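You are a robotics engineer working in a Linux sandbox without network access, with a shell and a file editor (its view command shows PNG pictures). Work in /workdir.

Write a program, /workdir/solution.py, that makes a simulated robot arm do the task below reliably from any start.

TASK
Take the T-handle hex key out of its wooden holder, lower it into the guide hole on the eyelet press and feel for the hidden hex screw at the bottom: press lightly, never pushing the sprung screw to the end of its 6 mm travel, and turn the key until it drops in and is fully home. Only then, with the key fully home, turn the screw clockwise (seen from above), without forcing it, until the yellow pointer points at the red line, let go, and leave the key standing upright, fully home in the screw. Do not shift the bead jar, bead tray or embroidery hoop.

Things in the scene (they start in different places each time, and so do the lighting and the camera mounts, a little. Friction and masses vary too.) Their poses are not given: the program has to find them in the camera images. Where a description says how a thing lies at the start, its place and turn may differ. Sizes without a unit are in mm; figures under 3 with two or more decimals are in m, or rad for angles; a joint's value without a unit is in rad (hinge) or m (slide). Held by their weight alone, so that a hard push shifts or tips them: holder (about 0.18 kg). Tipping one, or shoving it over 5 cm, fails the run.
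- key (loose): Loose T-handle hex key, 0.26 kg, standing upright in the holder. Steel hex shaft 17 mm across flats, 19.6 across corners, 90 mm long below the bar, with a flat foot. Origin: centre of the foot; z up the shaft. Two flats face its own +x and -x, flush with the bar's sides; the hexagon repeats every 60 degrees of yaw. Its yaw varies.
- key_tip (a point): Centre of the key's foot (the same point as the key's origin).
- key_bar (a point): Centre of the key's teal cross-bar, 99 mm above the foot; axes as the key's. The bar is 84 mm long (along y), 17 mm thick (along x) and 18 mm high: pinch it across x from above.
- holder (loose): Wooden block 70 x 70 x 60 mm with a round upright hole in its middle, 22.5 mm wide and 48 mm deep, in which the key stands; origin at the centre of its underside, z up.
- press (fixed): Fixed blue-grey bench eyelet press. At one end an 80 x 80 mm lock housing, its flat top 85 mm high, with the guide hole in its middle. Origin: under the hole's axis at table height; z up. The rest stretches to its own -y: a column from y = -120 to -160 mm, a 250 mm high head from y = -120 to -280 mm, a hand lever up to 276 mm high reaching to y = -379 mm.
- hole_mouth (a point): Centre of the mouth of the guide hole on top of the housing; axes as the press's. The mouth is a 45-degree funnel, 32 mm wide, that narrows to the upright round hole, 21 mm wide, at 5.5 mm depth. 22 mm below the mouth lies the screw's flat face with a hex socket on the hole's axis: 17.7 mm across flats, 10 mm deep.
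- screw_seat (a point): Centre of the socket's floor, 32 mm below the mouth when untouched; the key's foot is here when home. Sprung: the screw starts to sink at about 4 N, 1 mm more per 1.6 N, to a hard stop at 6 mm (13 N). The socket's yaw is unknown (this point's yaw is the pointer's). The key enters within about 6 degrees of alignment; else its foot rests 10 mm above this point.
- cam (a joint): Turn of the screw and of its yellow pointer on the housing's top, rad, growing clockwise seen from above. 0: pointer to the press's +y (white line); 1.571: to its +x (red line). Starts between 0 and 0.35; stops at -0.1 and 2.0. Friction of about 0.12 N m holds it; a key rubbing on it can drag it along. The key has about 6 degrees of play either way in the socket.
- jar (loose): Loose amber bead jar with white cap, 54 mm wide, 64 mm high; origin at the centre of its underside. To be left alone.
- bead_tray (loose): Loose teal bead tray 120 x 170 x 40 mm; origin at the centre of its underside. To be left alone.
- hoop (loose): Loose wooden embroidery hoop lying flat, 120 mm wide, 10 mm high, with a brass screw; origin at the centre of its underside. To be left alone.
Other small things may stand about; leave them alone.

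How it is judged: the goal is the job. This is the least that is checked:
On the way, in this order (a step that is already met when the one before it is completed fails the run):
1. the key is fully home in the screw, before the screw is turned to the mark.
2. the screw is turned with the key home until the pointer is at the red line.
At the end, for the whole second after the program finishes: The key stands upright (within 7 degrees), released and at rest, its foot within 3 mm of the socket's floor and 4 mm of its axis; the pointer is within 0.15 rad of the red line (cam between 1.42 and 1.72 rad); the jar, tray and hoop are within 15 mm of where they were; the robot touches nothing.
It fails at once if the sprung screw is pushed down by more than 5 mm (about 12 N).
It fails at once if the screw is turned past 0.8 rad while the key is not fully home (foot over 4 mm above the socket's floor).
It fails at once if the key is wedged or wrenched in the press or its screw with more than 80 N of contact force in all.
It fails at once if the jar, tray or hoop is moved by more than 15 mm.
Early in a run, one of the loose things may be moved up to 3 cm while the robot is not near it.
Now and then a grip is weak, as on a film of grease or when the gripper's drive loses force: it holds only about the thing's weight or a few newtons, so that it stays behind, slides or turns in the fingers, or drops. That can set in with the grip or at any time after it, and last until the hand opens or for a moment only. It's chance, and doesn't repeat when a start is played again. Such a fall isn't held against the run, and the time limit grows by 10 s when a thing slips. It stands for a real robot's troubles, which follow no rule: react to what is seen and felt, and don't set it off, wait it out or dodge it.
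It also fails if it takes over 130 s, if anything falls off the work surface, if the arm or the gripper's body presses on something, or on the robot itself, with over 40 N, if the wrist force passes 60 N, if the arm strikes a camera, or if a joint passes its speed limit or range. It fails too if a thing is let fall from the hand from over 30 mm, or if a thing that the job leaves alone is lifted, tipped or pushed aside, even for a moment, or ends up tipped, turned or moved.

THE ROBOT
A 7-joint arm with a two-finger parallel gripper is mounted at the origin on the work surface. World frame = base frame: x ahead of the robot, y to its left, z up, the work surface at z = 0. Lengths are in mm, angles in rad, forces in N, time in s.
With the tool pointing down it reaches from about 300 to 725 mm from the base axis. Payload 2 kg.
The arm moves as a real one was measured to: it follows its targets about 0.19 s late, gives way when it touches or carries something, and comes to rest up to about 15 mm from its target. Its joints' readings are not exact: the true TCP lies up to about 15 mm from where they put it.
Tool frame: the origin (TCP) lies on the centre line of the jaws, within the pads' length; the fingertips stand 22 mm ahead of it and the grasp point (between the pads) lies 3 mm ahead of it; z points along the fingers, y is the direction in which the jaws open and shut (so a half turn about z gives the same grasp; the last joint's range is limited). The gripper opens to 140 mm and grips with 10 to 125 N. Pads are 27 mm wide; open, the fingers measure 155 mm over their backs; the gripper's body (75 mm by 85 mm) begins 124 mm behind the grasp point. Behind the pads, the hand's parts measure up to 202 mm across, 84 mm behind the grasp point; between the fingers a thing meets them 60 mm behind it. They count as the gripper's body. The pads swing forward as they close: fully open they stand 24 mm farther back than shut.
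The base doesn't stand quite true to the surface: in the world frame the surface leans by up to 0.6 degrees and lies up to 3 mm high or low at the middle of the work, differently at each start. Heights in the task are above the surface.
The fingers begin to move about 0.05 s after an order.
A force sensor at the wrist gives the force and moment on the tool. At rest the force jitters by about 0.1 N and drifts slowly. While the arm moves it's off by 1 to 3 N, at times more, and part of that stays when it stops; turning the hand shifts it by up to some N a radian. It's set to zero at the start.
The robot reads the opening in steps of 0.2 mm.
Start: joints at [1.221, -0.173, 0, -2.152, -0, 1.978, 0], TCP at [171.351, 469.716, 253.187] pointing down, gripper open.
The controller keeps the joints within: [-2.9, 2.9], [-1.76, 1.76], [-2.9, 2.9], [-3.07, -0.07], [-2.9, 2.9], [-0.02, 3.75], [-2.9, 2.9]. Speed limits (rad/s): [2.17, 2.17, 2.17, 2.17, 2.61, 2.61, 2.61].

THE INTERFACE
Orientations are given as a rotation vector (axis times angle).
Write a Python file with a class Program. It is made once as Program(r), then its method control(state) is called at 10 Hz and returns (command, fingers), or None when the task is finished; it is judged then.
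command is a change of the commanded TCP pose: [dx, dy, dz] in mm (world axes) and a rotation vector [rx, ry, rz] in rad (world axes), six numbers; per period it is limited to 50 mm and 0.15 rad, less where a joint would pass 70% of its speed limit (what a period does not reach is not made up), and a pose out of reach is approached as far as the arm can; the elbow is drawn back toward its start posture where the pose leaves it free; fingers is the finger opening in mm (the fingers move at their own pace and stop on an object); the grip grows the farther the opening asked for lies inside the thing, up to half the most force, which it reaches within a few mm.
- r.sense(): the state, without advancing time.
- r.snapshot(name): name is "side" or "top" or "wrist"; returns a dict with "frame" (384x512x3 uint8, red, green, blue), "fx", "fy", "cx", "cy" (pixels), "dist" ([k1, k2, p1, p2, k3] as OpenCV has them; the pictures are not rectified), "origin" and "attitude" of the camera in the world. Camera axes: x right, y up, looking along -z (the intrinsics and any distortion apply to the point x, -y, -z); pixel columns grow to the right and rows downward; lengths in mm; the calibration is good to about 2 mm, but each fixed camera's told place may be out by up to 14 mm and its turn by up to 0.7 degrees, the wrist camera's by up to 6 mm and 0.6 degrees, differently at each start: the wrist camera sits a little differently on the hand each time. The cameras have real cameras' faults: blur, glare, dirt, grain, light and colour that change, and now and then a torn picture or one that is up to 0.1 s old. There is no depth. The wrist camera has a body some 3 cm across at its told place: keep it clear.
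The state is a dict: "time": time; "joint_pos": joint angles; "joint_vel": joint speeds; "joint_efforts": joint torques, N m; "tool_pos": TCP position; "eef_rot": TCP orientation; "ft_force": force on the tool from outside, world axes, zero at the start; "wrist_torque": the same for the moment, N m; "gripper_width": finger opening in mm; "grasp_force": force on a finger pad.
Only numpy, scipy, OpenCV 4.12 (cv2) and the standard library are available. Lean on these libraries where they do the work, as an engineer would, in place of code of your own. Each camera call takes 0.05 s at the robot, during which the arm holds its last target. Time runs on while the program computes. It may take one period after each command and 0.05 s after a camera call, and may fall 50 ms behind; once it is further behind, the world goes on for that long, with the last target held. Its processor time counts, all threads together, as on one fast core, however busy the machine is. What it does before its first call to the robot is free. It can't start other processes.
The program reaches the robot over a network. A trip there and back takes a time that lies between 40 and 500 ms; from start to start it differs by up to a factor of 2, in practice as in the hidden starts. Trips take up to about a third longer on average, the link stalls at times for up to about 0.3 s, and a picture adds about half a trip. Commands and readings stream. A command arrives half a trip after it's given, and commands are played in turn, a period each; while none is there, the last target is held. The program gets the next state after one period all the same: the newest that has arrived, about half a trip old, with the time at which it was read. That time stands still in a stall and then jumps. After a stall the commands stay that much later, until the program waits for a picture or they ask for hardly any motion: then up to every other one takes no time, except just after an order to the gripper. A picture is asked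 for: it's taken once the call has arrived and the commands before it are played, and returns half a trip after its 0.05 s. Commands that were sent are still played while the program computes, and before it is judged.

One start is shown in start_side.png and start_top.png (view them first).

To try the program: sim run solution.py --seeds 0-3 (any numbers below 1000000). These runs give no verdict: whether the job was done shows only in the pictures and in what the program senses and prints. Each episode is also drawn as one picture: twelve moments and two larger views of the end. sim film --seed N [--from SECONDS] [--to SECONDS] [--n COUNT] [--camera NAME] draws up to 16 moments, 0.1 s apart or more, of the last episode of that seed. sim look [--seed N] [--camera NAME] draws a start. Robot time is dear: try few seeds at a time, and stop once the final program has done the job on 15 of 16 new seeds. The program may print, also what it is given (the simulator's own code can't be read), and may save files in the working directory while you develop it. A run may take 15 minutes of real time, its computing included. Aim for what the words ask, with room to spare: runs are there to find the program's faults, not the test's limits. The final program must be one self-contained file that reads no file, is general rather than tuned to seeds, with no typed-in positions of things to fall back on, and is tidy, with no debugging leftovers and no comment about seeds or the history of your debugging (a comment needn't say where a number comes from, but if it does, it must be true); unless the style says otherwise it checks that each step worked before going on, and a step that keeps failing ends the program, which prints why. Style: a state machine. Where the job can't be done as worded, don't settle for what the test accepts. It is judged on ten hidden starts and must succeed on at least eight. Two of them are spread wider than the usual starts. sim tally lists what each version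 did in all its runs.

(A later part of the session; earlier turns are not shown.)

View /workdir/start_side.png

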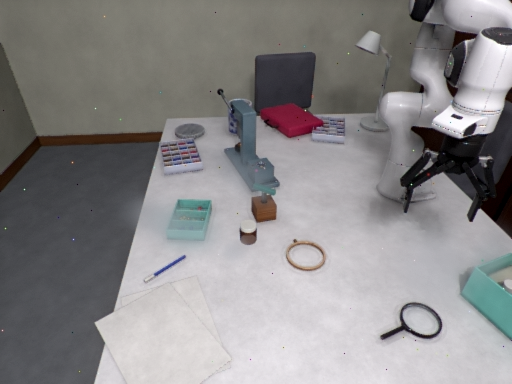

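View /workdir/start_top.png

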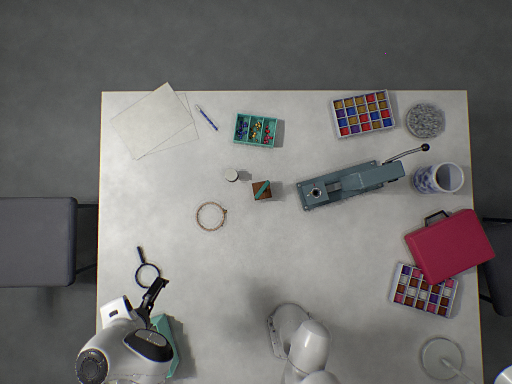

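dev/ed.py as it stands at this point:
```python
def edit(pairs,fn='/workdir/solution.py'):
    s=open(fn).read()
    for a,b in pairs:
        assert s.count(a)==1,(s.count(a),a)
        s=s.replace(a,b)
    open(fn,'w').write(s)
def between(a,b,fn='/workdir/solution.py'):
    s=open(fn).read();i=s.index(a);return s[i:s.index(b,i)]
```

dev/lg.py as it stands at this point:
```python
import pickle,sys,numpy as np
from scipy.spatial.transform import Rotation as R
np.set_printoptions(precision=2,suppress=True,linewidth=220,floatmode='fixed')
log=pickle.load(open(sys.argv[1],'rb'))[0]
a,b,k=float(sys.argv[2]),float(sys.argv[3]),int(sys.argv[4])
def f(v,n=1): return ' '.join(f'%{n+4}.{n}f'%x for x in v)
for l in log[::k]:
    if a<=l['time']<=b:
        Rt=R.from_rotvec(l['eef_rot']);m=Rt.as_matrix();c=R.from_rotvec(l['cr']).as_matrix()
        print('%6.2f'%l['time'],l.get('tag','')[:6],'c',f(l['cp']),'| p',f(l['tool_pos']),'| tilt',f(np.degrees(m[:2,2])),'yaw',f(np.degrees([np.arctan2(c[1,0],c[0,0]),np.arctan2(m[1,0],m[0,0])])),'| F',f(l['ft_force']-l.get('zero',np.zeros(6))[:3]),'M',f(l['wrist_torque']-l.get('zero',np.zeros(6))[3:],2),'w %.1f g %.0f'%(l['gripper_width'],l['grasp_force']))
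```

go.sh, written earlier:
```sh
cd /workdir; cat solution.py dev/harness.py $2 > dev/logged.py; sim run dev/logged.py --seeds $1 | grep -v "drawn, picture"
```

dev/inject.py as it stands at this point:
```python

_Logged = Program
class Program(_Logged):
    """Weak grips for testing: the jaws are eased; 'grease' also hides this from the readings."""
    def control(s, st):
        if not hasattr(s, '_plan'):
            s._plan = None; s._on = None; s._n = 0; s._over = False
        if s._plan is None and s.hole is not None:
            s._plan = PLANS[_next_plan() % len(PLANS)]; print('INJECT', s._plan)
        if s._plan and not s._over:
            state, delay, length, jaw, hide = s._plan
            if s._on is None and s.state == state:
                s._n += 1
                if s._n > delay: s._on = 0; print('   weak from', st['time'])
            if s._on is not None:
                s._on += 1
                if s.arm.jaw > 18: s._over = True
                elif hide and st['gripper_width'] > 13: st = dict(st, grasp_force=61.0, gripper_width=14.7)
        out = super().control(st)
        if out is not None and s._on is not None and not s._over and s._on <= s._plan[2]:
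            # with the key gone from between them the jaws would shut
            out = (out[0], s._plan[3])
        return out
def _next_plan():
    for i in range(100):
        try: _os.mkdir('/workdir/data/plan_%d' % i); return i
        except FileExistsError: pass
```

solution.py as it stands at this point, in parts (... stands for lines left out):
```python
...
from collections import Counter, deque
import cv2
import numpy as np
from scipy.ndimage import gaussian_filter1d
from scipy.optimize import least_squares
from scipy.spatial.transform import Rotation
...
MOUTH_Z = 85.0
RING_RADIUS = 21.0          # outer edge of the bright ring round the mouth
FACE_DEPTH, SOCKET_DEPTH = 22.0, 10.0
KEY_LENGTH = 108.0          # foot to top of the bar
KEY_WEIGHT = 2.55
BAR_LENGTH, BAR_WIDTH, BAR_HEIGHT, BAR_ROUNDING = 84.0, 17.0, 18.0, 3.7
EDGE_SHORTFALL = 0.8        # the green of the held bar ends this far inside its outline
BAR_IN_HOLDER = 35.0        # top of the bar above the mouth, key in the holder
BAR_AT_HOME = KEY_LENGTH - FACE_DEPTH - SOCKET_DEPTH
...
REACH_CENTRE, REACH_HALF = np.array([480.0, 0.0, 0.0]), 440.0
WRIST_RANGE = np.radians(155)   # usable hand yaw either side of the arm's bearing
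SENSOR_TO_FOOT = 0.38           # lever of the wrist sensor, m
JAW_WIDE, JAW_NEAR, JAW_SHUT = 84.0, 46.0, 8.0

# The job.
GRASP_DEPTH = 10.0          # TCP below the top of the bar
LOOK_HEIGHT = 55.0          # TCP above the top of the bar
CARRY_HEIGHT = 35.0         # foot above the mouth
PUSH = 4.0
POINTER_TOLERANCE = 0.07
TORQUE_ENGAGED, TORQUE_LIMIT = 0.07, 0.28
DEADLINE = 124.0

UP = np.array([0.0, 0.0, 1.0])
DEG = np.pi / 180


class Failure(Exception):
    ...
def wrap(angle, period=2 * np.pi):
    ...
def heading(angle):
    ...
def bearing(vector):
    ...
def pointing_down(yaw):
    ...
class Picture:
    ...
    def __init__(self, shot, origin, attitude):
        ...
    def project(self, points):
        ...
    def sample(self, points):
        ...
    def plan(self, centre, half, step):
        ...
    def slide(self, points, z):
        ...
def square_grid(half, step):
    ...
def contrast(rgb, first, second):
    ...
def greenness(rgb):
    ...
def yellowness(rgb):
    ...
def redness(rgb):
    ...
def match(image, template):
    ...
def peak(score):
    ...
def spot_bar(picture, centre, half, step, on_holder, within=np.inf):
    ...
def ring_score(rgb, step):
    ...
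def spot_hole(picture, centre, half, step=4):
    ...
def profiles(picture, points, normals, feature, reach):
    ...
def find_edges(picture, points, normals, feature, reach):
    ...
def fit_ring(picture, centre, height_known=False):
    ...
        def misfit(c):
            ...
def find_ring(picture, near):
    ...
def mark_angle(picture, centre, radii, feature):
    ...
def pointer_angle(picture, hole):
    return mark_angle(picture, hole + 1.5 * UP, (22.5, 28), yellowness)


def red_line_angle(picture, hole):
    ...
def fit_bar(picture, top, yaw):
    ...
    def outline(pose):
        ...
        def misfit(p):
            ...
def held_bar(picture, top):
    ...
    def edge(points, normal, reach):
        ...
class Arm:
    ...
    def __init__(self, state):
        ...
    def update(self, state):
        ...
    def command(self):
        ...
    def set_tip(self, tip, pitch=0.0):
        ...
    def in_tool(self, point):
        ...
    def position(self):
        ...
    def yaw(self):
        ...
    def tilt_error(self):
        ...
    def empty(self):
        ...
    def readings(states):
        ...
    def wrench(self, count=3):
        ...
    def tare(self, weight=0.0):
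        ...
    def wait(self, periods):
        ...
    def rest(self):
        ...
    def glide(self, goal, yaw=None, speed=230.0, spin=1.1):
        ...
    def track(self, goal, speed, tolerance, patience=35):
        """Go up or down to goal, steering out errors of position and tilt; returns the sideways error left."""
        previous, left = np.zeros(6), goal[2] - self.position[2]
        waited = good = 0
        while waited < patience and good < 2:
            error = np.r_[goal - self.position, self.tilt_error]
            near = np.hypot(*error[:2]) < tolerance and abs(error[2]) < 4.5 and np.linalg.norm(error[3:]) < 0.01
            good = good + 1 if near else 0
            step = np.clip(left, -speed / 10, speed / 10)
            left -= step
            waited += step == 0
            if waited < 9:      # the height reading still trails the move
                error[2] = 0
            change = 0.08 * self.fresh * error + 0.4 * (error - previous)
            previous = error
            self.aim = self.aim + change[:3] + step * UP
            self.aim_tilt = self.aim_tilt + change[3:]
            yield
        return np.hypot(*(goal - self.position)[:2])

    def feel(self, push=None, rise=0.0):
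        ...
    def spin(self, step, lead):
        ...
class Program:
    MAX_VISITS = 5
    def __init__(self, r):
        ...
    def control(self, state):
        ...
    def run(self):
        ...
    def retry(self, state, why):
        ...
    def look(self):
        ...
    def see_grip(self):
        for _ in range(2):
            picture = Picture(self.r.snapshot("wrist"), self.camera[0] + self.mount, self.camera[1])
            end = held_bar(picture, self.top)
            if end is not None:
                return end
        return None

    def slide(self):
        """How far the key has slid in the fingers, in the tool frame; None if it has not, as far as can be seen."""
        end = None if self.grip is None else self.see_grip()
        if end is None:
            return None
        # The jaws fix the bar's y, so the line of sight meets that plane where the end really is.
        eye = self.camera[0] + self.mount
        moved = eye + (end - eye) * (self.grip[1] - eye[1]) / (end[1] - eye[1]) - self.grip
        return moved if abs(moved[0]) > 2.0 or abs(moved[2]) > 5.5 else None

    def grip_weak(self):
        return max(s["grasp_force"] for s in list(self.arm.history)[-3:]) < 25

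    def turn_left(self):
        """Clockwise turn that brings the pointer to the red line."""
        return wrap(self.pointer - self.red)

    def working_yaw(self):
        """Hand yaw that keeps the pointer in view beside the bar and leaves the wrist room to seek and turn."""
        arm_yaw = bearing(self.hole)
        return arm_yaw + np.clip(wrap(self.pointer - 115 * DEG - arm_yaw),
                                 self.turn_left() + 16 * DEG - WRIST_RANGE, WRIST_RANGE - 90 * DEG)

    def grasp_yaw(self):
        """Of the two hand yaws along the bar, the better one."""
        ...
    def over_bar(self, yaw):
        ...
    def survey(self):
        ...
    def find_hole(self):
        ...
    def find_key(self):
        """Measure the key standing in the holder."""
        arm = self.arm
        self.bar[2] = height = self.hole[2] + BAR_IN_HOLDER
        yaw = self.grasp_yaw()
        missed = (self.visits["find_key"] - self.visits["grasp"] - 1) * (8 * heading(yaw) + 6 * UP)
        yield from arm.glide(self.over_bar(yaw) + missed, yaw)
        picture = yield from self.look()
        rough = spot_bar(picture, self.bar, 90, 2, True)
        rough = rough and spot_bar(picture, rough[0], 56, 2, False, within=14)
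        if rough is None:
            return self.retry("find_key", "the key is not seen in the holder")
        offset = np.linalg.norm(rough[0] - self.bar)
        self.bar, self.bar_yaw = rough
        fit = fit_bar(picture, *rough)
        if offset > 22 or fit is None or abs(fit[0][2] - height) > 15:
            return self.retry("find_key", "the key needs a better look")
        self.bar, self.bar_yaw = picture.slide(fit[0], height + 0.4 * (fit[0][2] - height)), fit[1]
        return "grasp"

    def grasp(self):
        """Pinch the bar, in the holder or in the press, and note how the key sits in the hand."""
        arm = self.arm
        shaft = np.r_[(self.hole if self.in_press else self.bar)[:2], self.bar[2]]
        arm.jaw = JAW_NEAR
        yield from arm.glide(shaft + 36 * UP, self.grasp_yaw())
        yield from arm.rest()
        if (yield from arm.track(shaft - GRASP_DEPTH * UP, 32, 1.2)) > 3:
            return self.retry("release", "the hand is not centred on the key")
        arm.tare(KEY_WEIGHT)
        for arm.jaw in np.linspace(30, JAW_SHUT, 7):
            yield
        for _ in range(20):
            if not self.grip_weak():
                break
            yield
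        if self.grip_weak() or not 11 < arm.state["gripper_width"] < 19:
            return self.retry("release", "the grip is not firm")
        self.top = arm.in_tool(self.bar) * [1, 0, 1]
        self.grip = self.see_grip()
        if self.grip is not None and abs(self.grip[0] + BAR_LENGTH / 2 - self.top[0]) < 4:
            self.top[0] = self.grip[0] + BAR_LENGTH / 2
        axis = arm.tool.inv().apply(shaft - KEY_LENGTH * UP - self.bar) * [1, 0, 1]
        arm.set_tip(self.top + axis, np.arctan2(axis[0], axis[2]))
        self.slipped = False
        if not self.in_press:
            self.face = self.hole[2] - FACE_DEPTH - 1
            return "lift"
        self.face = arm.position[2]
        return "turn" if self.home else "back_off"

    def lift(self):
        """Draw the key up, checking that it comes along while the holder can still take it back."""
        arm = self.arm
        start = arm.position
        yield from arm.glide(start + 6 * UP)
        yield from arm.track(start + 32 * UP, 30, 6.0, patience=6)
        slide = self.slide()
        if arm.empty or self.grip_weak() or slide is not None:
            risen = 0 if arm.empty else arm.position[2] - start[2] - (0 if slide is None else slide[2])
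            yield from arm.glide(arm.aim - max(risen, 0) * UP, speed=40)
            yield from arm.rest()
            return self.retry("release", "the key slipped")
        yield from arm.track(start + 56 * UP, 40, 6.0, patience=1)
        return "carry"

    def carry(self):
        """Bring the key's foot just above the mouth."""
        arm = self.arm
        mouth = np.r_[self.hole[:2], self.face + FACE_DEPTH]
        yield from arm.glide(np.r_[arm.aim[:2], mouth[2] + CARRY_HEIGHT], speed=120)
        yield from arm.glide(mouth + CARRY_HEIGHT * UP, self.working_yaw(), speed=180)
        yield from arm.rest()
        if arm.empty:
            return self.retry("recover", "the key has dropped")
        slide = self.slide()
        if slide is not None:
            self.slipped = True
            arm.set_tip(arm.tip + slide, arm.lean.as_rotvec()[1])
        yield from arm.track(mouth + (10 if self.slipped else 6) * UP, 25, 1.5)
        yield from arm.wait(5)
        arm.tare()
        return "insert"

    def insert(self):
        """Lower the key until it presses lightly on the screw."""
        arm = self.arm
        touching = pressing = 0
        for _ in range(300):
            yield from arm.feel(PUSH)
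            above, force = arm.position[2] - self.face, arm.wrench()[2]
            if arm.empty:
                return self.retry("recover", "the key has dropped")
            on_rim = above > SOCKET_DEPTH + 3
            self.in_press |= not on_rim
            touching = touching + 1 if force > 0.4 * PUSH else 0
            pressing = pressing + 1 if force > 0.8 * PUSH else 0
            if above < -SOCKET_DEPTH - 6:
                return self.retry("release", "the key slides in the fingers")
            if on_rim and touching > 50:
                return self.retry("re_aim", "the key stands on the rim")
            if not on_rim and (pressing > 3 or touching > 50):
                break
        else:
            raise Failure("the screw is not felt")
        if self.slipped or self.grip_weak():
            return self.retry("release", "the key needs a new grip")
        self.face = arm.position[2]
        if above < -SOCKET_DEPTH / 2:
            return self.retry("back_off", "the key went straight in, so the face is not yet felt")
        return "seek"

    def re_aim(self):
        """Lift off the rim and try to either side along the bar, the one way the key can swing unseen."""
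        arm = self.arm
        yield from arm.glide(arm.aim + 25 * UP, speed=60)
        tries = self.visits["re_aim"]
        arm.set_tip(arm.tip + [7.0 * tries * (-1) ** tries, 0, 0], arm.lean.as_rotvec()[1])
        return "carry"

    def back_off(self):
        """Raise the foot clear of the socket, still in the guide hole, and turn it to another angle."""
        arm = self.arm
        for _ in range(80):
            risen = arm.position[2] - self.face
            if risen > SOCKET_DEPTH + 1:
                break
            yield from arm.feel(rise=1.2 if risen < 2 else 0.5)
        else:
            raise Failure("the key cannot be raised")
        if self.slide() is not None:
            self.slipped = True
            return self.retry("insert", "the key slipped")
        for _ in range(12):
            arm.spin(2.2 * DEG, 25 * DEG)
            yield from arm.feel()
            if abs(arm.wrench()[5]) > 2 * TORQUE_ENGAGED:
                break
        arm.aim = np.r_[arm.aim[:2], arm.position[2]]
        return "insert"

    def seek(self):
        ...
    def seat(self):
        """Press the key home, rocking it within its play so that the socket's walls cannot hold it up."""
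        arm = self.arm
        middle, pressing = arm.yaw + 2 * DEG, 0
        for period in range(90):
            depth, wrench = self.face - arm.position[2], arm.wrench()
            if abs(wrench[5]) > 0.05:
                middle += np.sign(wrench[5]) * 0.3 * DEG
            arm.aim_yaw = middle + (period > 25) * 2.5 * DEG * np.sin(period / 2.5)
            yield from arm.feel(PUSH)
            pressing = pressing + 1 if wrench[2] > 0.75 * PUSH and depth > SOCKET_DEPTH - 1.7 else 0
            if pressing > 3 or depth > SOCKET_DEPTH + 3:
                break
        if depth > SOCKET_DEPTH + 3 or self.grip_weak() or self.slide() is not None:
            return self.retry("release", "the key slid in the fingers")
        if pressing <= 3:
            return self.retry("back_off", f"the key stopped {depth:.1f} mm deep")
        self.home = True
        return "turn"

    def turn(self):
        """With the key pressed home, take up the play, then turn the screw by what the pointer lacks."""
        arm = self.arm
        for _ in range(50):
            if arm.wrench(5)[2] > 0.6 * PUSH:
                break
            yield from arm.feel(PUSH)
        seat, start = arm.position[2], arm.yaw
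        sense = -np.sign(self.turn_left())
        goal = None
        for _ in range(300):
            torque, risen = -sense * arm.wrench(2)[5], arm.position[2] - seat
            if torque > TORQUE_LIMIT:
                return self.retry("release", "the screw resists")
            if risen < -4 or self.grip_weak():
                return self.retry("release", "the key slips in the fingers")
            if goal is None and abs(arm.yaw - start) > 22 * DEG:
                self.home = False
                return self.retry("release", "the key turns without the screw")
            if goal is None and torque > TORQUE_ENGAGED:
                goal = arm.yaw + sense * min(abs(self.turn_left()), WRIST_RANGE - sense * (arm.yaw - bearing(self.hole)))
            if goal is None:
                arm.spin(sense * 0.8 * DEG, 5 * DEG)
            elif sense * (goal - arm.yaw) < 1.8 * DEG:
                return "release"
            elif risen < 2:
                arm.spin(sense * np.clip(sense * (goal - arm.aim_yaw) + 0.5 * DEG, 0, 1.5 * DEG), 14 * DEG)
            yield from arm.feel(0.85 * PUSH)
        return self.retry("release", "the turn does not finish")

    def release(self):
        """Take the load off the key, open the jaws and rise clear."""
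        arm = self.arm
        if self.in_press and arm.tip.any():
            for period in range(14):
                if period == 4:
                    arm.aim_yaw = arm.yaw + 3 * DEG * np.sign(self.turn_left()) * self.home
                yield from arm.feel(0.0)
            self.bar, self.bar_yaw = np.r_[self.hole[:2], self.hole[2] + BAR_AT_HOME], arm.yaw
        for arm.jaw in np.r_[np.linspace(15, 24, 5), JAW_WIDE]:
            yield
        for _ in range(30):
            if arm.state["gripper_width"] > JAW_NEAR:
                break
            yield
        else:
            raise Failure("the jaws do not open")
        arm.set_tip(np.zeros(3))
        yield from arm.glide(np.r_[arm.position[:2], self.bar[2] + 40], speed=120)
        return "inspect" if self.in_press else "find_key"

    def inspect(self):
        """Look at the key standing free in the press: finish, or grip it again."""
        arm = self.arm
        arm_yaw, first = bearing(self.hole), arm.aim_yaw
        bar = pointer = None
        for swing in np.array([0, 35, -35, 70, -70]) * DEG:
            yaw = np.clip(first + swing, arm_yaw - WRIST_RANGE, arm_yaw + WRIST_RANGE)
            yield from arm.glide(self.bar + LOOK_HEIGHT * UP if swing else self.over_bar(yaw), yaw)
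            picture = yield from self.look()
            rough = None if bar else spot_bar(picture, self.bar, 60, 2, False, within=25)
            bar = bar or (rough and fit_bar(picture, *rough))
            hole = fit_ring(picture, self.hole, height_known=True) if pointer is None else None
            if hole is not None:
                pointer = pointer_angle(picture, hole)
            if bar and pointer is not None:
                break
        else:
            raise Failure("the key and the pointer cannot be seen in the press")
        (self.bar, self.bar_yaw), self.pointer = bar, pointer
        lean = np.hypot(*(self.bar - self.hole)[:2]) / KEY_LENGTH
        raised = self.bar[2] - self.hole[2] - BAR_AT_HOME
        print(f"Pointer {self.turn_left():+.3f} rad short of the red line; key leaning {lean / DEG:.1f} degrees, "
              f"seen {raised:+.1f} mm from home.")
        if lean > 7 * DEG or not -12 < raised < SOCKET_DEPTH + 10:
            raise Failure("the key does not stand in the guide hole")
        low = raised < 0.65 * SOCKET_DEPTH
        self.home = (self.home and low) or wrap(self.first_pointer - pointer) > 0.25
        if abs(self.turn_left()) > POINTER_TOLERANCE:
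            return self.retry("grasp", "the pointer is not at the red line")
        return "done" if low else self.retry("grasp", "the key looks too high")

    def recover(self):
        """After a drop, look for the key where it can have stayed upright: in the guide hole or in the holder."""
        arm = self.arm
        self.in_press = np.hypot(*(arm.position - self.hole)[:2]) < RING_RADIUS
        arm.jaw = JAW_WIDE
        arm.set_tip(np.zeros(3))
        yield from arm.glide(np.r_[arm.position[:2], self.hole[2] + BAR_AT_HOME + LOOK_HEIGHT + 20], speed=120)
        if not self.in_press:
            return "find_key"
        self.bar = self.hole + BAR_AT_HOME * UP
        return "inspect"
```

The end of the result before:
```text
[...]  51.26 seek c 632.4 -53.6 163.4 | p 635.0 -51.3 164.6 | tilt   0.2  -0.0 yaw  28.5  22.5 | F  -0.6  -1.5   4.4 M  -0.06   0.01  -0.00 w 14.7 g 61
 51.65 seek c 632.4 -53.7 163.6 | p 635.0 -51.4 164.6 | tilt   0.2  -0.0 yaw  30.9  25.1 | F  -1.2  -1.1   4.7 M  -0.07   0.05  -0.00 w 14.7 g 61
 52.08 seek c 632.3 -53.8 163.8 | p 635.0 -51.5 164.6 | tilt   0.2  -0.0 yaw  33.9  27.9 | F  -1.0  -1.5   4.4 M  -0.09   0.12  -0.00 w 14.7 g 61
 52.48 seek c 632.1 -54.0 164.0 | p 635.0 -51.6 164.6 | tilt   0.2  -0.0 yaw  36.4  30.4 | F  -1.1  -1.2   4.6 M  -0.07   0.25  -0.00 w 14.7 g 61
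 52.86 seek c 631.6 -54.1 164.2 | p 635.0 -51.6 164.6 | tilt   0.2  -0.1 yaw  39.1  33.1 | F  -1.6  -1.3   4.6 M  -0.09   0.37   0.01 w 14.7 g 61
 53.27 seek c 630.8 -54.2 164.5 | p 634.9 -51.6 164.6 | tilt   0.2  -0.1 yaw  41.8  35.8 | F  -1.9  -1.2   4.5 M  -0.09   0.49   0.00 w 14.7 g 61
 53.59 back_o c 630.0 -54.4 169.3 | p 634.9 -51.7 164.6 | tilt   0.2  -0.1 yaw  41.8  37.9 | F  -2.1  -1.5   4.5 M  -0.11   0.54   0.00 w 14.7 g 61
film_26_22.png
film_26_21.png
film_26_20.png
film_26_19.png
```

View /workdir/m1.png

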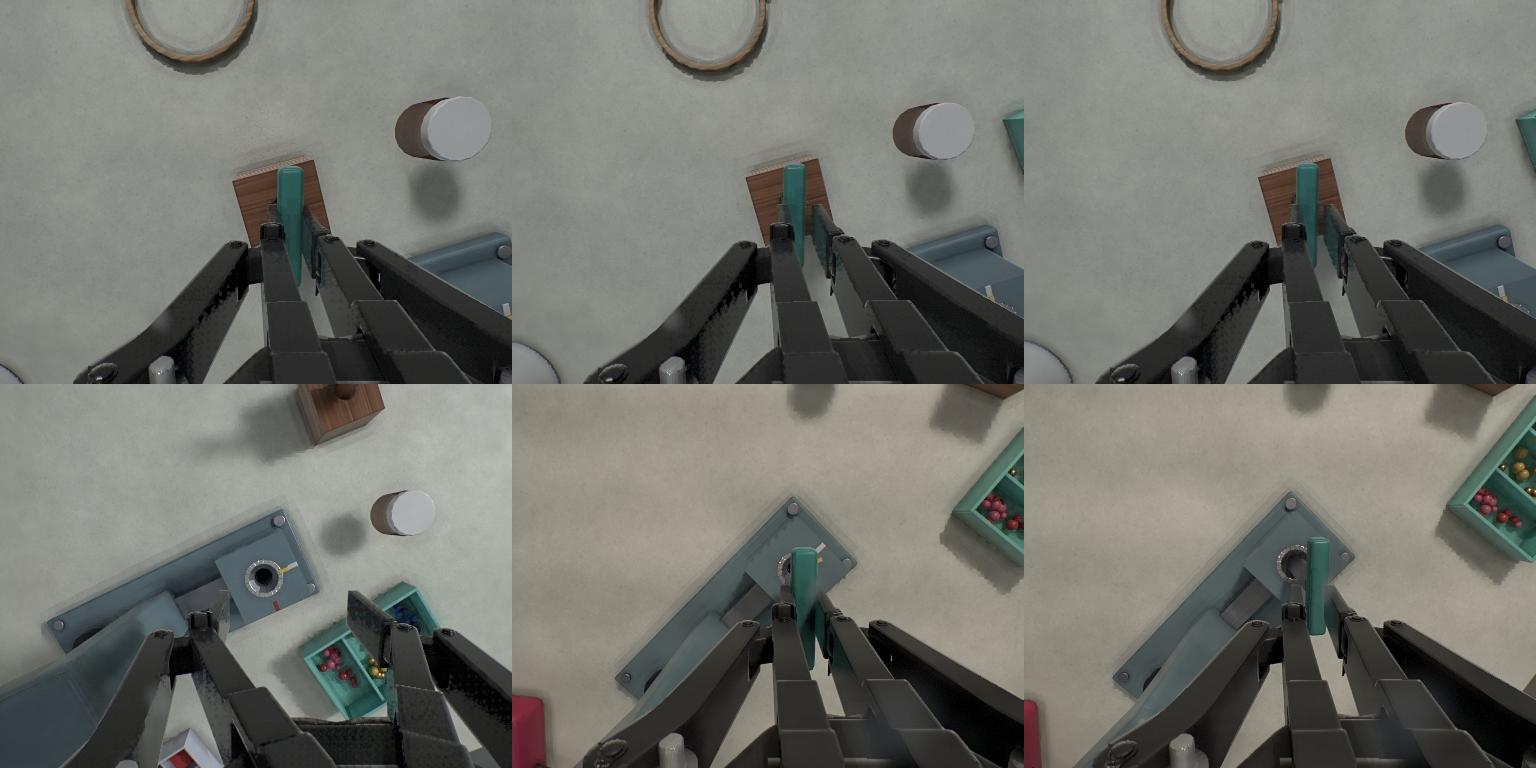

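```bash
cd /workdir; python3 - <<'E'
import sys;sys.path.insert(0,'dev')
from ed import *
edit([
('mark_angle(picture, hole + 1.5 * UP, (22.5, 28)','mark_angle(picture, hole, (22.5, 28)'),
('DEADLINE = 124.0','BUMP = 6.0                  # upward force that stops a descent\nREGRIP_TIME, DEADLINE = 18.0, 128.0'),
('''        """Go up or down to goal, steering out errors of position and tilt; returns the sideways error left."""''',
 '''        """Go up or down to goal, steering out errors of position and tilt.

        Returns the sideways error left, or infinity after bumping into something.
        """'''),
('''            error = np.r_[goal - self.position, self.tilt_error]
''','''            if self.wrench(2)[2] > BUMP:
                self.aim = np.r_[self.aim[:2], self.position[2] + 2]
                yield from self.wait(12)
                return np.inf
            error = np.r_[goal - self.position, self.tilt_error]
'''),
(between('    def slide(self):','    def grip_weak'),'''    def slide(self):
        """How far the key has slid in the fingers, in the tool frame: zero if it has not, None if it can't be seen."""
        end = None if self.grip is None else self.see_grip()
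        if end is None:
            return None
        # The jaws fix the bar's y, so the line of sight meets that plane where the end really is.
        eye = self.camera[0] + self.mount
        moved = eye + (end - eye) * (self.grip[1] - eye[1]) / (end[1] - eye[1]) - self.grip
        return moved * (abs(moved[0]) > 2.0 or abs(moved[2]) > 5.5)

    def while_held(self, *moves):
        """Make the moves, but stop if the key leaves the hand; returns whether it is still held."""
        for move in moves:
            for _ in move:
                if self.arm.empty:
                    return False
                yield
        return not self.arm.empty

'''),
('''        missed = (self.visits["find_key"] - self.visits["grasp"] - 1) * (8 * heading(yaw) + 6 * UP)
        yield from arm.glide(self.over_bar(yaw) + missed, yaw)
''','''        missed = self.visits["find_key"] - self.visits["grasp"] - 1     # each failed look shifts the next one
        yield from arm.glide(self.over_bar(yaw) + max(missed, 0) * (8 * heading(yaw) + 6 * UP), yaw)
'''),
('''        if (yield from arm.track(shaft - GRASP''','''        arm.tare()
        if (yield from arm.track(shaft - GRASP'''),
(between('        slide = self.slide()\n        if arm.empty or','    def insert'),'''        slide = self.slide()
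        if arm.empty:
            return self.retry("recover", "the key stayed behind")
        unweighted = slide is None and arm.wrench(5)[2] > KEY_WEIGHT / 2
        if unweighted or np.any(slide) or self.grip_weak():
            yield from arm.track(start + (2 if slide is None else max(slide[2], 0) + 2) * UP, 15, 3.0, patience=10)
            return self.retry("release", "the key slipped")
        held = yield from self.while_held(arm.track(start + 56 * UP, 40, 6.0, patience=1))
        return "carry" if held else self.retry("recover", "the key has dropped")

    def carry(self):
        """Bring the key's foot just above the mouth."""
        arm = self.arm
        mouth = np.r_[self.hole[:2], self.face + FACE_DEPTH]
        high = mouth + CARRY_HEIGHT * UP
        if not (yield from self.while_held(arm.glide(np.r_[arm.aim[:2], high[2]], speed=120),
                                           arm.glide(high, self.working_yaw(), speed=180), arm.rest())):
            return self.retry("recover", "the key has dropped")
        slide = self.slide()
        if np.any(slide):
            self.slipped, self.grip = True, None
            arm.set_tip(arm.tip + slide, arm.lean.as_rotvec()[1])
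        arm.tare()
        # The less sure the foot's place, the higher the feeling starts.
        hover = CARRY_HEIGHT - 10 if slide is None else 12 if self.slipped else 6
        yield from arm.track(mouth + hover * UP, 25, 1.5)
        return "insert"

'''),
('''        yield from arm.glide(arm.aim + 25 * UP, speed=60)
        tries = self.visits["re_aim"]
        arm.set_tip(arm.tip + [7.0 * tries * (-1) ** tries, 0, 0], arm.lean.as_rotvec()[1])
        return "carry"
''','''        slide = self.slide()
        if slide is not None and slide[2] > SOCKET_DEPTH:
            self.in_press = True
            return self.retry("release", "no, it has slid down into the guide hole")
        if not (yield from self.while_held(arm.glide(arm.aim + 35 * UP, speed=60), arm.rest())):
            return self.retry("recover", "the key stayed behind")
        if not np.any(slide):
            tries = self.visits["re_aim"]
            arm.set_tip(arm.tip + [7.0 * tries * (-1) ** tries, 0, 0], arm.lean.as_rotvec()[1])
        return "carry"
'''),
('''        if self.slide() is not None:
            self.slipped = True
''','''        if np.any(self.slide()):
            self.slipped, self.grip = True, None
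            self.face += SOCKET_DEPTH
'''),
('or self.slide() is not None:','or np.any(self.slide()):'),
('goal = arm.yaw + sense * min(abs(self.turn_left()), WRIST_RANGE - sense * (arm.yaw - bearing(self.hole)))',
 'room = WRIST_RANGE - sense * (arm.yaw - bearing(self.hole))\n                goal = arm.yaw + sense * min(abs(self.turn_left()) + WIND_UP, room)'),
('POINTER_TOLERANCE = 0.07','POINTER_TOLERANCE = 0.07\nWIND_UP = 0.025             # by which the screw trails the hand under load'),
('''        if abs(self.turn_left()) > POINTER_TOLERANCE:
            return self.retry("grasp", "the pointer is not at the red line")
        return "done" if low else self.retry("grasp", "the key looks too high")
''','''        if low and abs(self.turn_left()) < POINTER_TOLERANCE:
            return "done"
        if arm.state["time"] > DEADLINE - REGRIP_TIME:
            raise Failure("there is no time to grip the key again")
        return self.retry("grasp", "the pointer is not at the red line" if low else "the key is not home")
'''),
('''        arm.jaw = JAW_WIDE
        arm.set_tip(np.zeros(3))
        yield from arm.glide(np.r_[arm.position[:2], self.hole[2] + BAR_AT_HOME + LOOK_HEIGHT + 20], speed=120)
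''','''        arm.set_tip(np.zeros(3))
        yield from arm.glide(np.r_[arm.aim[:2], self.hole[2] + BAR_AT_HOME + LOOK_HEIGHT + 10], speed=120)
        arm.jaw = JAW_WIDE
'''),
])
s=open('dev/inject.py').read()
s=s.replace("elif hide and st['gripper_width'] > 13:","elif hide and st['gripper_width'] > 13 and s._on <= length + 8:")
open('dev/inject.py','w').write(s)
E
cat > dev/inj1.py <<'E'
PLANS=[('lift',0,19,17.3,True),('insert',45,14,17.3,True),('insert',15,6,17.3,True),('seat',0,999,17.3,True)]
E
cat dev/inject.py >> dev/inj1.py; rm -rf data/plan_*; time bash dev/go.sh 20-23 dev/inj1.py | grep -v "^    log"
```

```text
seed 20: ran (43.66 s, 0.05 s of it while the program computed)
  peaks (forces smoothed over 0.04 s; joint_speed as a share of its limit): {'wrist_N': 3.98, 'joint_speed': 0.47}
  printed:
       [0.0 find_hole] pos [171.82 470.05 254.06] yaw 70 face None
    INJECT ('insert', 15, 6, 17.3, True)
       [10.4 find_key] pos [593.73 -33.25 209.77] yaw -47 face None hole [583.72 -27.27  95.91] mount [-2.35  0.72  0.  ] left 1.56
       [13.5 grasp] pos [447.81 126.54 185.16] yaw -109 face None bar [436.39 138.13 129.47] 
          grip [-43.79  -0.6    6.8 ] [ 0.51  0.   -7.5 ]
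       [18.7 lift] pos [437.44 140.21  21.48] yaw -107 face 72.9 tip [ -1.43   0.   100.5 ] 0.18633189742873604
          grip [-43.79  -0.65   6.8 ] [-1.79  0.   -7.5 ]
       [22.7 carry] pos [437.81 140.64  63.62] yaw -107 face 72.9
          grip [-44.09  -0.7    6.8 ] [-1.79  0.   -7.5 ]
       [29.8 insert] pos [583.35 -28.22 102.71] yaw -26 face 72.9
       weak from 31.45
    37 s, insert: the key stands on the rim; going to 're_aim'.
          grip [-36.89   1.25   6.8 ] [-1.79  0.   -7.5 ]
    37 s, re_aim: no, it has slid down into the guide hole; going to 'release'.
       [37.1 release] pos [585.21 -27.5   95.84] yaw -26 face 72.9
       [40.5 inspect] pos [586.66 -28.61 197.34] yaw -26 face 72.9
    Pointer +1.541 rad short of the red line; key leaning 8.4 degrees, seen -6.2 mm from home.
    Stopped in state 'inspect': the key does not stand in the guide hole.
seed 21: ran (93.58 s, 0.06 s of it while the program computed)
  peaks (forces smoothed over 0.04 s; joint_speed as a share of its limit): {'wrist_N': 3.47, 'joint_speed': 0.36}
  printed:
       [0.0 find_hole] pos [171.79 470.07 254.06] yaw 70 face None
    INJECT ('lift', 0, 19, 17.3, True)
       [10.3 find_key] pos [ 579.44 -140.78  206.78] yaw -55 face None hole [ 569.52 -132.33   95.47] mount [0.69 2.21 0.  ] left 1.23
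       [14.7 grasp] pos [677.16 222.82 185.54] yaw -39 face None bar [658.72 190.91 130.12] 
          grip [-43.2    0.2    4.64] [ 0.5  -0.   -9.66]
       [22.5 lift] pos [657.08 191.59  22.12] yaw -40 face 72.5 tip [-1.29  0.   98.34] -0.0451609426091193
       weak from 23.0833
          grip [-47.     2.75   4.64] [-1.2  -0.   -9.66]
    26 s, lift: the key slipped; going to 'release'.
       [25.6 release] pos [659.37 190.6   55.65] yaw -40 face 72.5
       [27.1 find_key] pos [659.03 190.02 153.79] yaw -40 face 72.5 hole [ 569.52 -132.33   95.47] mount [0.69 2.21 0.  ] left 1.23
       [28.6 grasp] pos [672.36 203.76 185.18] yaw -39 face 72.5 bar [659.15 190.65 129.35] 
          grip [-42.57   0.15   4.78] [ 0.23 -0.   -9.52]
       [35.9 lift] pos [658.12 190.65  21.35] yaw -40 face 72.5 tip [-0.68  0.   98.48] -0.05982659182392931
          grip [-42.57   0.15   4.78] [-0.57 -0.   -9.52]
       [39.7 carry] pos [658.43 190.8   66.16] yaw -40 face 72.5
          grip [-42.47   0.05   4.78] [-0.57 -0.   -9.52]
       [47.2 insert] pos [ 568.4  -133.05  101.34] yaw -62 face 72.5
       [57.4 seek] pos [ 567.85 -130.59   73.54] yaw -62 face 73.5
    67 s, seek: the key did not drop; going to 'back_off'.
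       [67.4 back_off] pos [ 568.26 -132.84   73.01] yaw 13 face 73.5 tip [-0.68  0.   98.48] -0.05982659182392931
          grip [-42.27   0.1    4.78] [-0.57 -0.   -9.52]
       [71.9 insert] pos [ 568.07 -133.95   88.02] yaw 34 face 73.5
       [78.4 seek] pos [ 568.69 -134.47   73.04] yaw 44 face 73.0
    87 s, seek: the wrist is running out of turn; going to 'release'.
       [87.1 release] pos [ 570.16 -133.66   73.13] yaw 112 face 73.0
       [90.2 inspect] pos [ 572.6  -133.66  176.16] yaw 116 face 73.0
    Pointer +1.229 rad short of the red line; key leaning 7.7 degrees, seen +10.7 mm from home.
    Stopped in state 'inspect': the key does not stand in the guide hole.
seed 22: ran (91.15 s, 0.05 s of it while the program computed)
  peaks (forces smoothed over 0.04 s; joint_speed as a share of its limit): {'wrist_N': 4.36, 'joint_speed': 0.41}
  printed:
       [0.0 find_hole] pos [171.79 470.07 254.05] yaw 70 face None
    INJECT ('insert', 45, 14, 17.3, True)
       [11.6 find_key] pos [642.42 -57.09 203.28] yaw -49 face None hole [633.99 -51.99  88.32] mount [-2.48  2.16  0.  ] left 1.22
       [14.7 grasp] pos [488.1   86.06 177.49] yaw -99 face None bar [478.21  89.83 122.76] 
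          grip [-42.96  -0.1    5.85] [ 0.54  0.   -8.45]
       [20.4 lift] pos [478.69  91.28  14.76] yaw -99 face 65.3 tip [-0.88  0.   99.55] 0.042013691691540435
          grip [-42.96  -0.1    5.85] [-0.96  0.   -8.45]
       [24.5 carry] pos [478.92  90.77  54.85] yaw -99 face 65.3
          grip [-43.36  -0.25   5.85] [-0.96  0.   -8.45]
       [31.6 insert] pos [634.39 -52.92  96.77] yaw -39 face 65.3
       weak from 36.1
       [38.4 seek] pos [635.92 -51.68  77.64] yaw -39 face 77.6
       [42.7 seat] pos [634.22 -51.76  75.61] yaw -12 face 77.6
          grip [-52.16   1.25   5.85] [-0.96  0.   -8.45]
    48 s, seat: the key slid in the fingers; going to 'release'.
       [47.9 release] pos [635.07 -52.16  68.68] yaw -14 face 77.6
       [51.7 inspect] pos [639.52 -52.45 171.48] yaw -12 face 77.6
    Pointer +1.225 rad short of the red line; key leaning 0.6 degrees, seen -1.1 mm from home.
    53 s, inspect: the pointer is not at the red line; going to 'grasp'.
       [53.1 grasp] pos [644.59 -33.73 215.64] yaw -11 face 77.6 bar [634.65 -51.12 163.24] 
          grip [-42.16  -0.25   4.54] [ 0.04 -0.   -9.76]
       [58.8 back_off] pos [633.7  -52.31  55.24] yaw -14 face 55.2 tip [-0.57  0.   98.25] -0.22013094649743334
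          grip [-42.06  -0.25   4.54] [-0.16 -0.   -9.76]
       [64.0 insert] pos [634.97 -51.86  70.38] yaw -1 face 55.2
       [67.8 seek] pos [632.92 -52.21  65.04] yaw 11 face 65.0
       [72.7 seat] pos [634.27 -52.83  63.25] yaw 41 face 65.0
          grip [-41.56  -0.45   4.54] [-0.16 -0.   -9.76]
       [77.0 turn] pos [633.83 -53.12  55.49] yaw 45 face 65.0
       [84.0 release] pos [633.75 -51.94  55.21] yaw -32 face 65.0
       [87.4 inspect] pos [635.92 -48.86 161.39] yaw -31 face 65.0
    Pointer +0.030 rad short of the red line; key leaning 0.6 degrees, seen +2.9 mm from home.
    Done: the key is home and the pointer is at the red line.
seed 23: ran (101.03 s)
  peaks (forces smoothed over 0.04 s; joint_speed as a share of its limit): {'wrist_N': 3.88, 'joint_speed': 0.37}
  printed:
       [0.0 find_hole] pos [171.81 470.06 254.05] yaw 70 face None
    INJECT ('seat', 0, 999, 17.3, True)
       [11.5 find_key] pos [ 637.42 -151.06  217.63] yaw -57 face None hole [ 628.46 -147.71  103.06] mount [-3.92  2.25  0.  ] left 1.27
       [14.8 grasp] pos [621.79 102.43 194.47] yaw -99 face None bar [611.34 105.11 136.4 ] 
          grip [-43.7   -0.15   4.76] [ 0.1  -0.   -9.54]
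       [22.4 lift] pos [611.74 106.87  28.4 ] yaw -101 face 80.1 tip [-1.6   0.   98.46] 0.05545832942221117
          grip [-43.7   -0.15   4.76] [-1.7  -0.   -9.54]
       [26.1 carry] pos [612.4  106.89  67.85] yaw -101 face 80.1
          grip [-44.    -0.25   4.76] [-1.7  -0.   -9.54]
       [33.2 insert] pos [ 628.54 -148.98  110.99] yaw -59 face 80.1
       [43.0 seek] pos [ 627.47 -147.86   81.07] yaw -59 face 81.1
       [48.5 seat] pos [ 626.8  -148.9    77.54] yaw -18 face 81.1
       weak from 48.5667
    55 s, seat: the key slid in the fingers; going to 'release'.
       [54.9 release] pos [ 628.24 -147.88   67.81] yaw -20 face 81.1
       [58.3 inspect] pos [ 636.6  -149.46  178.17] yaw -19 face 81.1
    Pointer +1.276 rad short of the red line; key leaning 0.8 degrees, seen -2.0 mm from home.
    60 s, inspect: the pointer is not at the red line; going to 'grasp'.
       [59.6 grasp] pos [ 641.43 -130.61  230.35] yaw -19 face 81.1 bar [ 627.72 -146.47  177.1 ] 
          grip [-42.96  -0.4    4.89] [-1.46 -0.   -9.41]
       [64.5 back_off] pos [ 628.7 -148.5   69.1] yaw -20 face 69.1 tip [ 0.25  0.   98.59] 0.6398662372393462
          grip [-42.96  -0.35   4.89] [-0.96 -0.   -9.41]
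       [69.5 insert] pos [ 629.78 -147.97   83.92] yaw -4 face 69.1
       [73.0 seek] pos [ 628.2  -148.13   78.77] yaw 6 face 78.8
       [77.4 seat] pos [ 628.45 -149.02   75.79] yaw 31 face 78.8
          grip [-42.56  -0.5    4.89] [-0.96 -0.   -9.41]
       [81.1 turn] pos [ 629.31 -149.13   69.53] yaw 32 face 78.8
       [88.4 release] pos [ 628.55 -147.87   69.37] yaw -43 face 78.8
       [91.8 inspect] pos [ 631.06 -145.3   173.46] yaw -41 face 78.8
    Pointer -0.011 rad short of the red line; key leaning 0.5 degrees, seen -2.3 mm from home.
    Done: the key is home and the pointer is at the red line.
4 run

real	4m2.334s
user	0m0.070s
sys	0m0.043s
```

```bash
cd /workdir; cat > dev/sk.py <<'E'
import pickle,glob,os,sys,numpy as np
from scipy.spatial.transform import Rotation as R
np.set_printoptions(precision=2,suppress=True,linewidth=220,sign=' ',floatmode='fixed')
for fn in sorted(glob.glob('data/r_*.pkl'),key=os.path.getmtime)[int(sys.argv[1]):]:
    log=pickle.load(open(fn,'rb'))[0];tags=[l['tag'] for l in log]
    Rm=R.from_rotvec([l['eef_rot'] for l in log]);m=Rm.as_matrix();yaw=np.degrees(np.arctan2(m[:,1,0],m[:,0,0]))
    W=np.array([np.r_[l['ft_force'],l['wrist_torque']]-l['zero'] for l in log]);P=np.array([l['tool_pos'] for l in log])+Rm.apply([l['tip'] for l in log])
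    i=0
    while i<len(log):
        if tags[i]=='seek':
            j=i
            while tags[j]=='seek':j+=1
            a=max(i,j-9);side=np.array([-W[a:j-3,4].mean(),W[a:j-3,3].mean()])/.38
            print(fn[5:-4].ljust(12),tags[j].ljust(8),'from %4.0f to %4.0f'%(yaw[i],yaw[j]),'side',side,'Fz %.1f'%W[a:j-3,2].mean(),'shift',P[min(j+8,len(P)-1),:2]-P[a,:2],'after',np.array([-W[j+3:j+9,4].mean(),W[j+3:j+9,3].mean()])/.38,'overrun %.1f'%(yaw[j:j+25].max()-yaw[j]),'Mz',W[j:j+40,5].min().round(2),W[j:j+40,5].max().round(2))
            i=j
        i+=1
E
python3 dev/sk.py 7; f=$(python3 - <<'E'
import pickle,glob,os
for fn in sorted(glob.glob('/workdir/data/r_*.pkl'),key=os.path.getmtime)[-4:]:
    if 92<pickle.load(open(fn,'rb'))[0][-1]['time']<94:print(fn)
E
); python3 dev/lg.py $f 56 68 3;python3 dev/lg.py $f 77 88 3
```

```text
r_13935813   seat     from  -42 to  -18 side [-0.56 -0.25] Fz 4.1 shift [-1.28  0.33] after [ 0.96 -0.20] overrun 3.7 Mz -0.03 0.0
r_8260933    seat     from  -21 to   19 side [-0.58 -0.23] Fz 4.6 shift [-0.72  0.51] after [ 1.48 -0.27] overrun 3.8 Mz -0.01 0.06
r_8961924    seat     from  -54 to  -41 side [-0.53 -0.63] Fz 4.1 shift [-0.83 -0.45] after [ 1.02 -1.04] overrun 4.0 Mz -0.02 0.02
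r_14465528   seat     from  -32 to    2 side [-0.76 -0.03] Fz 4.4 shift [-1.04  0.72] after [ 1.47 -0.26] overrun 4.2 Mz -0.01 0.02
r_5031190    seat     from  -42 to  -29 side [-0.64 -0.15] Fz 4.2 shift [-0.89  0.02] after [ 0.87  0.83] overrun 4.0 Mz -0.02 0.02
r_13220154   seat     from  -21 to    6 side [-0.64 -0.12] Fz 4.6 shift [-1.05  0.10] after [ 1.12 -0.44] overrun 4.3 Mz -0.02 0.03
r_3317697    seat     from  -53 to    4 side [-0.92  0.04] Fz 4.2 shift [-1.44  0.46] after [ 1.85 -0.22] overrun 3.7 Mz -0.02 0.01
r_6038594    back_off from  -62 to   14 side [ 0.33 -1.00] Fz 3.0 shift [ 0.21 -0.26] after [-0.03 -0.84] overrun 4.1 Mz -0.0 0.03
r_6038594    seat     from   44 to   54 side [-1.39  0.22] Fz 5.6 shift [-0.20 -0.42] after [ 0.82 -0.27] overrun 3.8 Mz 0.0 0.12
r_11089053   seat     from  -37 to  -33 side [-0.78 -0.17] Fz 4.0 shift [-1.57  0.76] after [ 0.38  0.15] overrun 3.5 Mz -0.02 0.03
r_1725637    seat     from  -46 to  -18 side [-0.43 -0.27] Fz 3.7 shift [-1.87  0.45] after [ 0.80 -0.03] overrun 3.5 Mz -0.02 0.02
r_5992663    seat     from  -31 to   -2 side [-0.79  0.72] Fz 4.6 shift [-0.77  0.66] after [ 1.19  0.27] overrun 3.6 Mz -0.03 0.01
r_14686233   seat     from  -53 to    2 side [-0.51  0.09] Fz 4.3 shift [-0.04  0.63] after [ 1.74 -0.32] overrun 4.1 Mz -0.02 0.01
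r_1772527    seat     from  -58 to  -43 side [-0.57 -0.05] Fz 4.3 shift [-2.09  1.71] after [ 0.69  0.35] overrun 3.8 Mz -0.02 0.02
r_15941986   back_off from  -39 to   36 side [-0.86 -0.20] Fz 4.6 shift [-0.15 -0.40] after [-1.46 -0.17] overrun 4.7 Mz -0.01 0.02
r_15941986   seat     from   67 to   98 side [-0.78  0.23] Fz 4.4 shift [-0.88  0.15] after [ 1.64  0.46] overrun 3.6 Mz -0.01 0.05
r_13921599   back_off from  -62 to   13 side [ 0.18 -0.84] Fz 4.1 shift [-0.04 -0.44] after [ 0.02 -0.50] overrun 4.6 Mz -0.01 0.02
r_13921599   release  from   44 to  112 side [ 0.51 -0.09] Fz 4.1 shift [ 0.32  0.32] after [ 0.07  0.12] overrun 4.1 Mz -0.01 0.03
r_49080      seat     from  -39 to  -12 side [-1.02 -0.86] Fz 3.5 shift [-1.36 -0.23] after [ 1.50 -0.63] overrun 3.2 Mz -0.08 -0.0
r_49080      seat     from   11 to   41 side [-0.59 -0.76] Fz 4.2 shift [-0.91 -0.68] after [ 1.23 -0.85] overrun 3.8 Mz -0.02 0.01
r_4425031    seat     from  -59 to  -18 side [-0.08 -0.78] Fz 3.3 shift [-0.51 -1.04] after [ 0.68 -0.45] overrun 3.3 Mz -0.13 -0.0
r_4425031    seat     from    6 to   31 side [ 0.46 -0.01] Fz 3.8 shift [-0.44 -0.32] after [ 2.09 -0.56] overrun 3.7 Mz -0.01 0.05
Traceback (most recent call last):
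  File "/workdir/dev/lg.py", line 4, in <module>
    log=pickle.load(open(sys.argv[1],'rb'))[0]
                    ~~~~^^^^^^^^^^^^^^^^^^
FileNotFoundError: [Errno 2] No such file or directory: '56'
Traceback (most recent call last):
  File "/workdir/dev/lg.py", line 4, in <module>
    log=pickle.load(open(sys.argv[1],'rb'))[0]
                    ~~~~^^^^^^^^^^^^^^^^^^
FileNotFoundError: [Errno 2] No such file or directory: '77'
```

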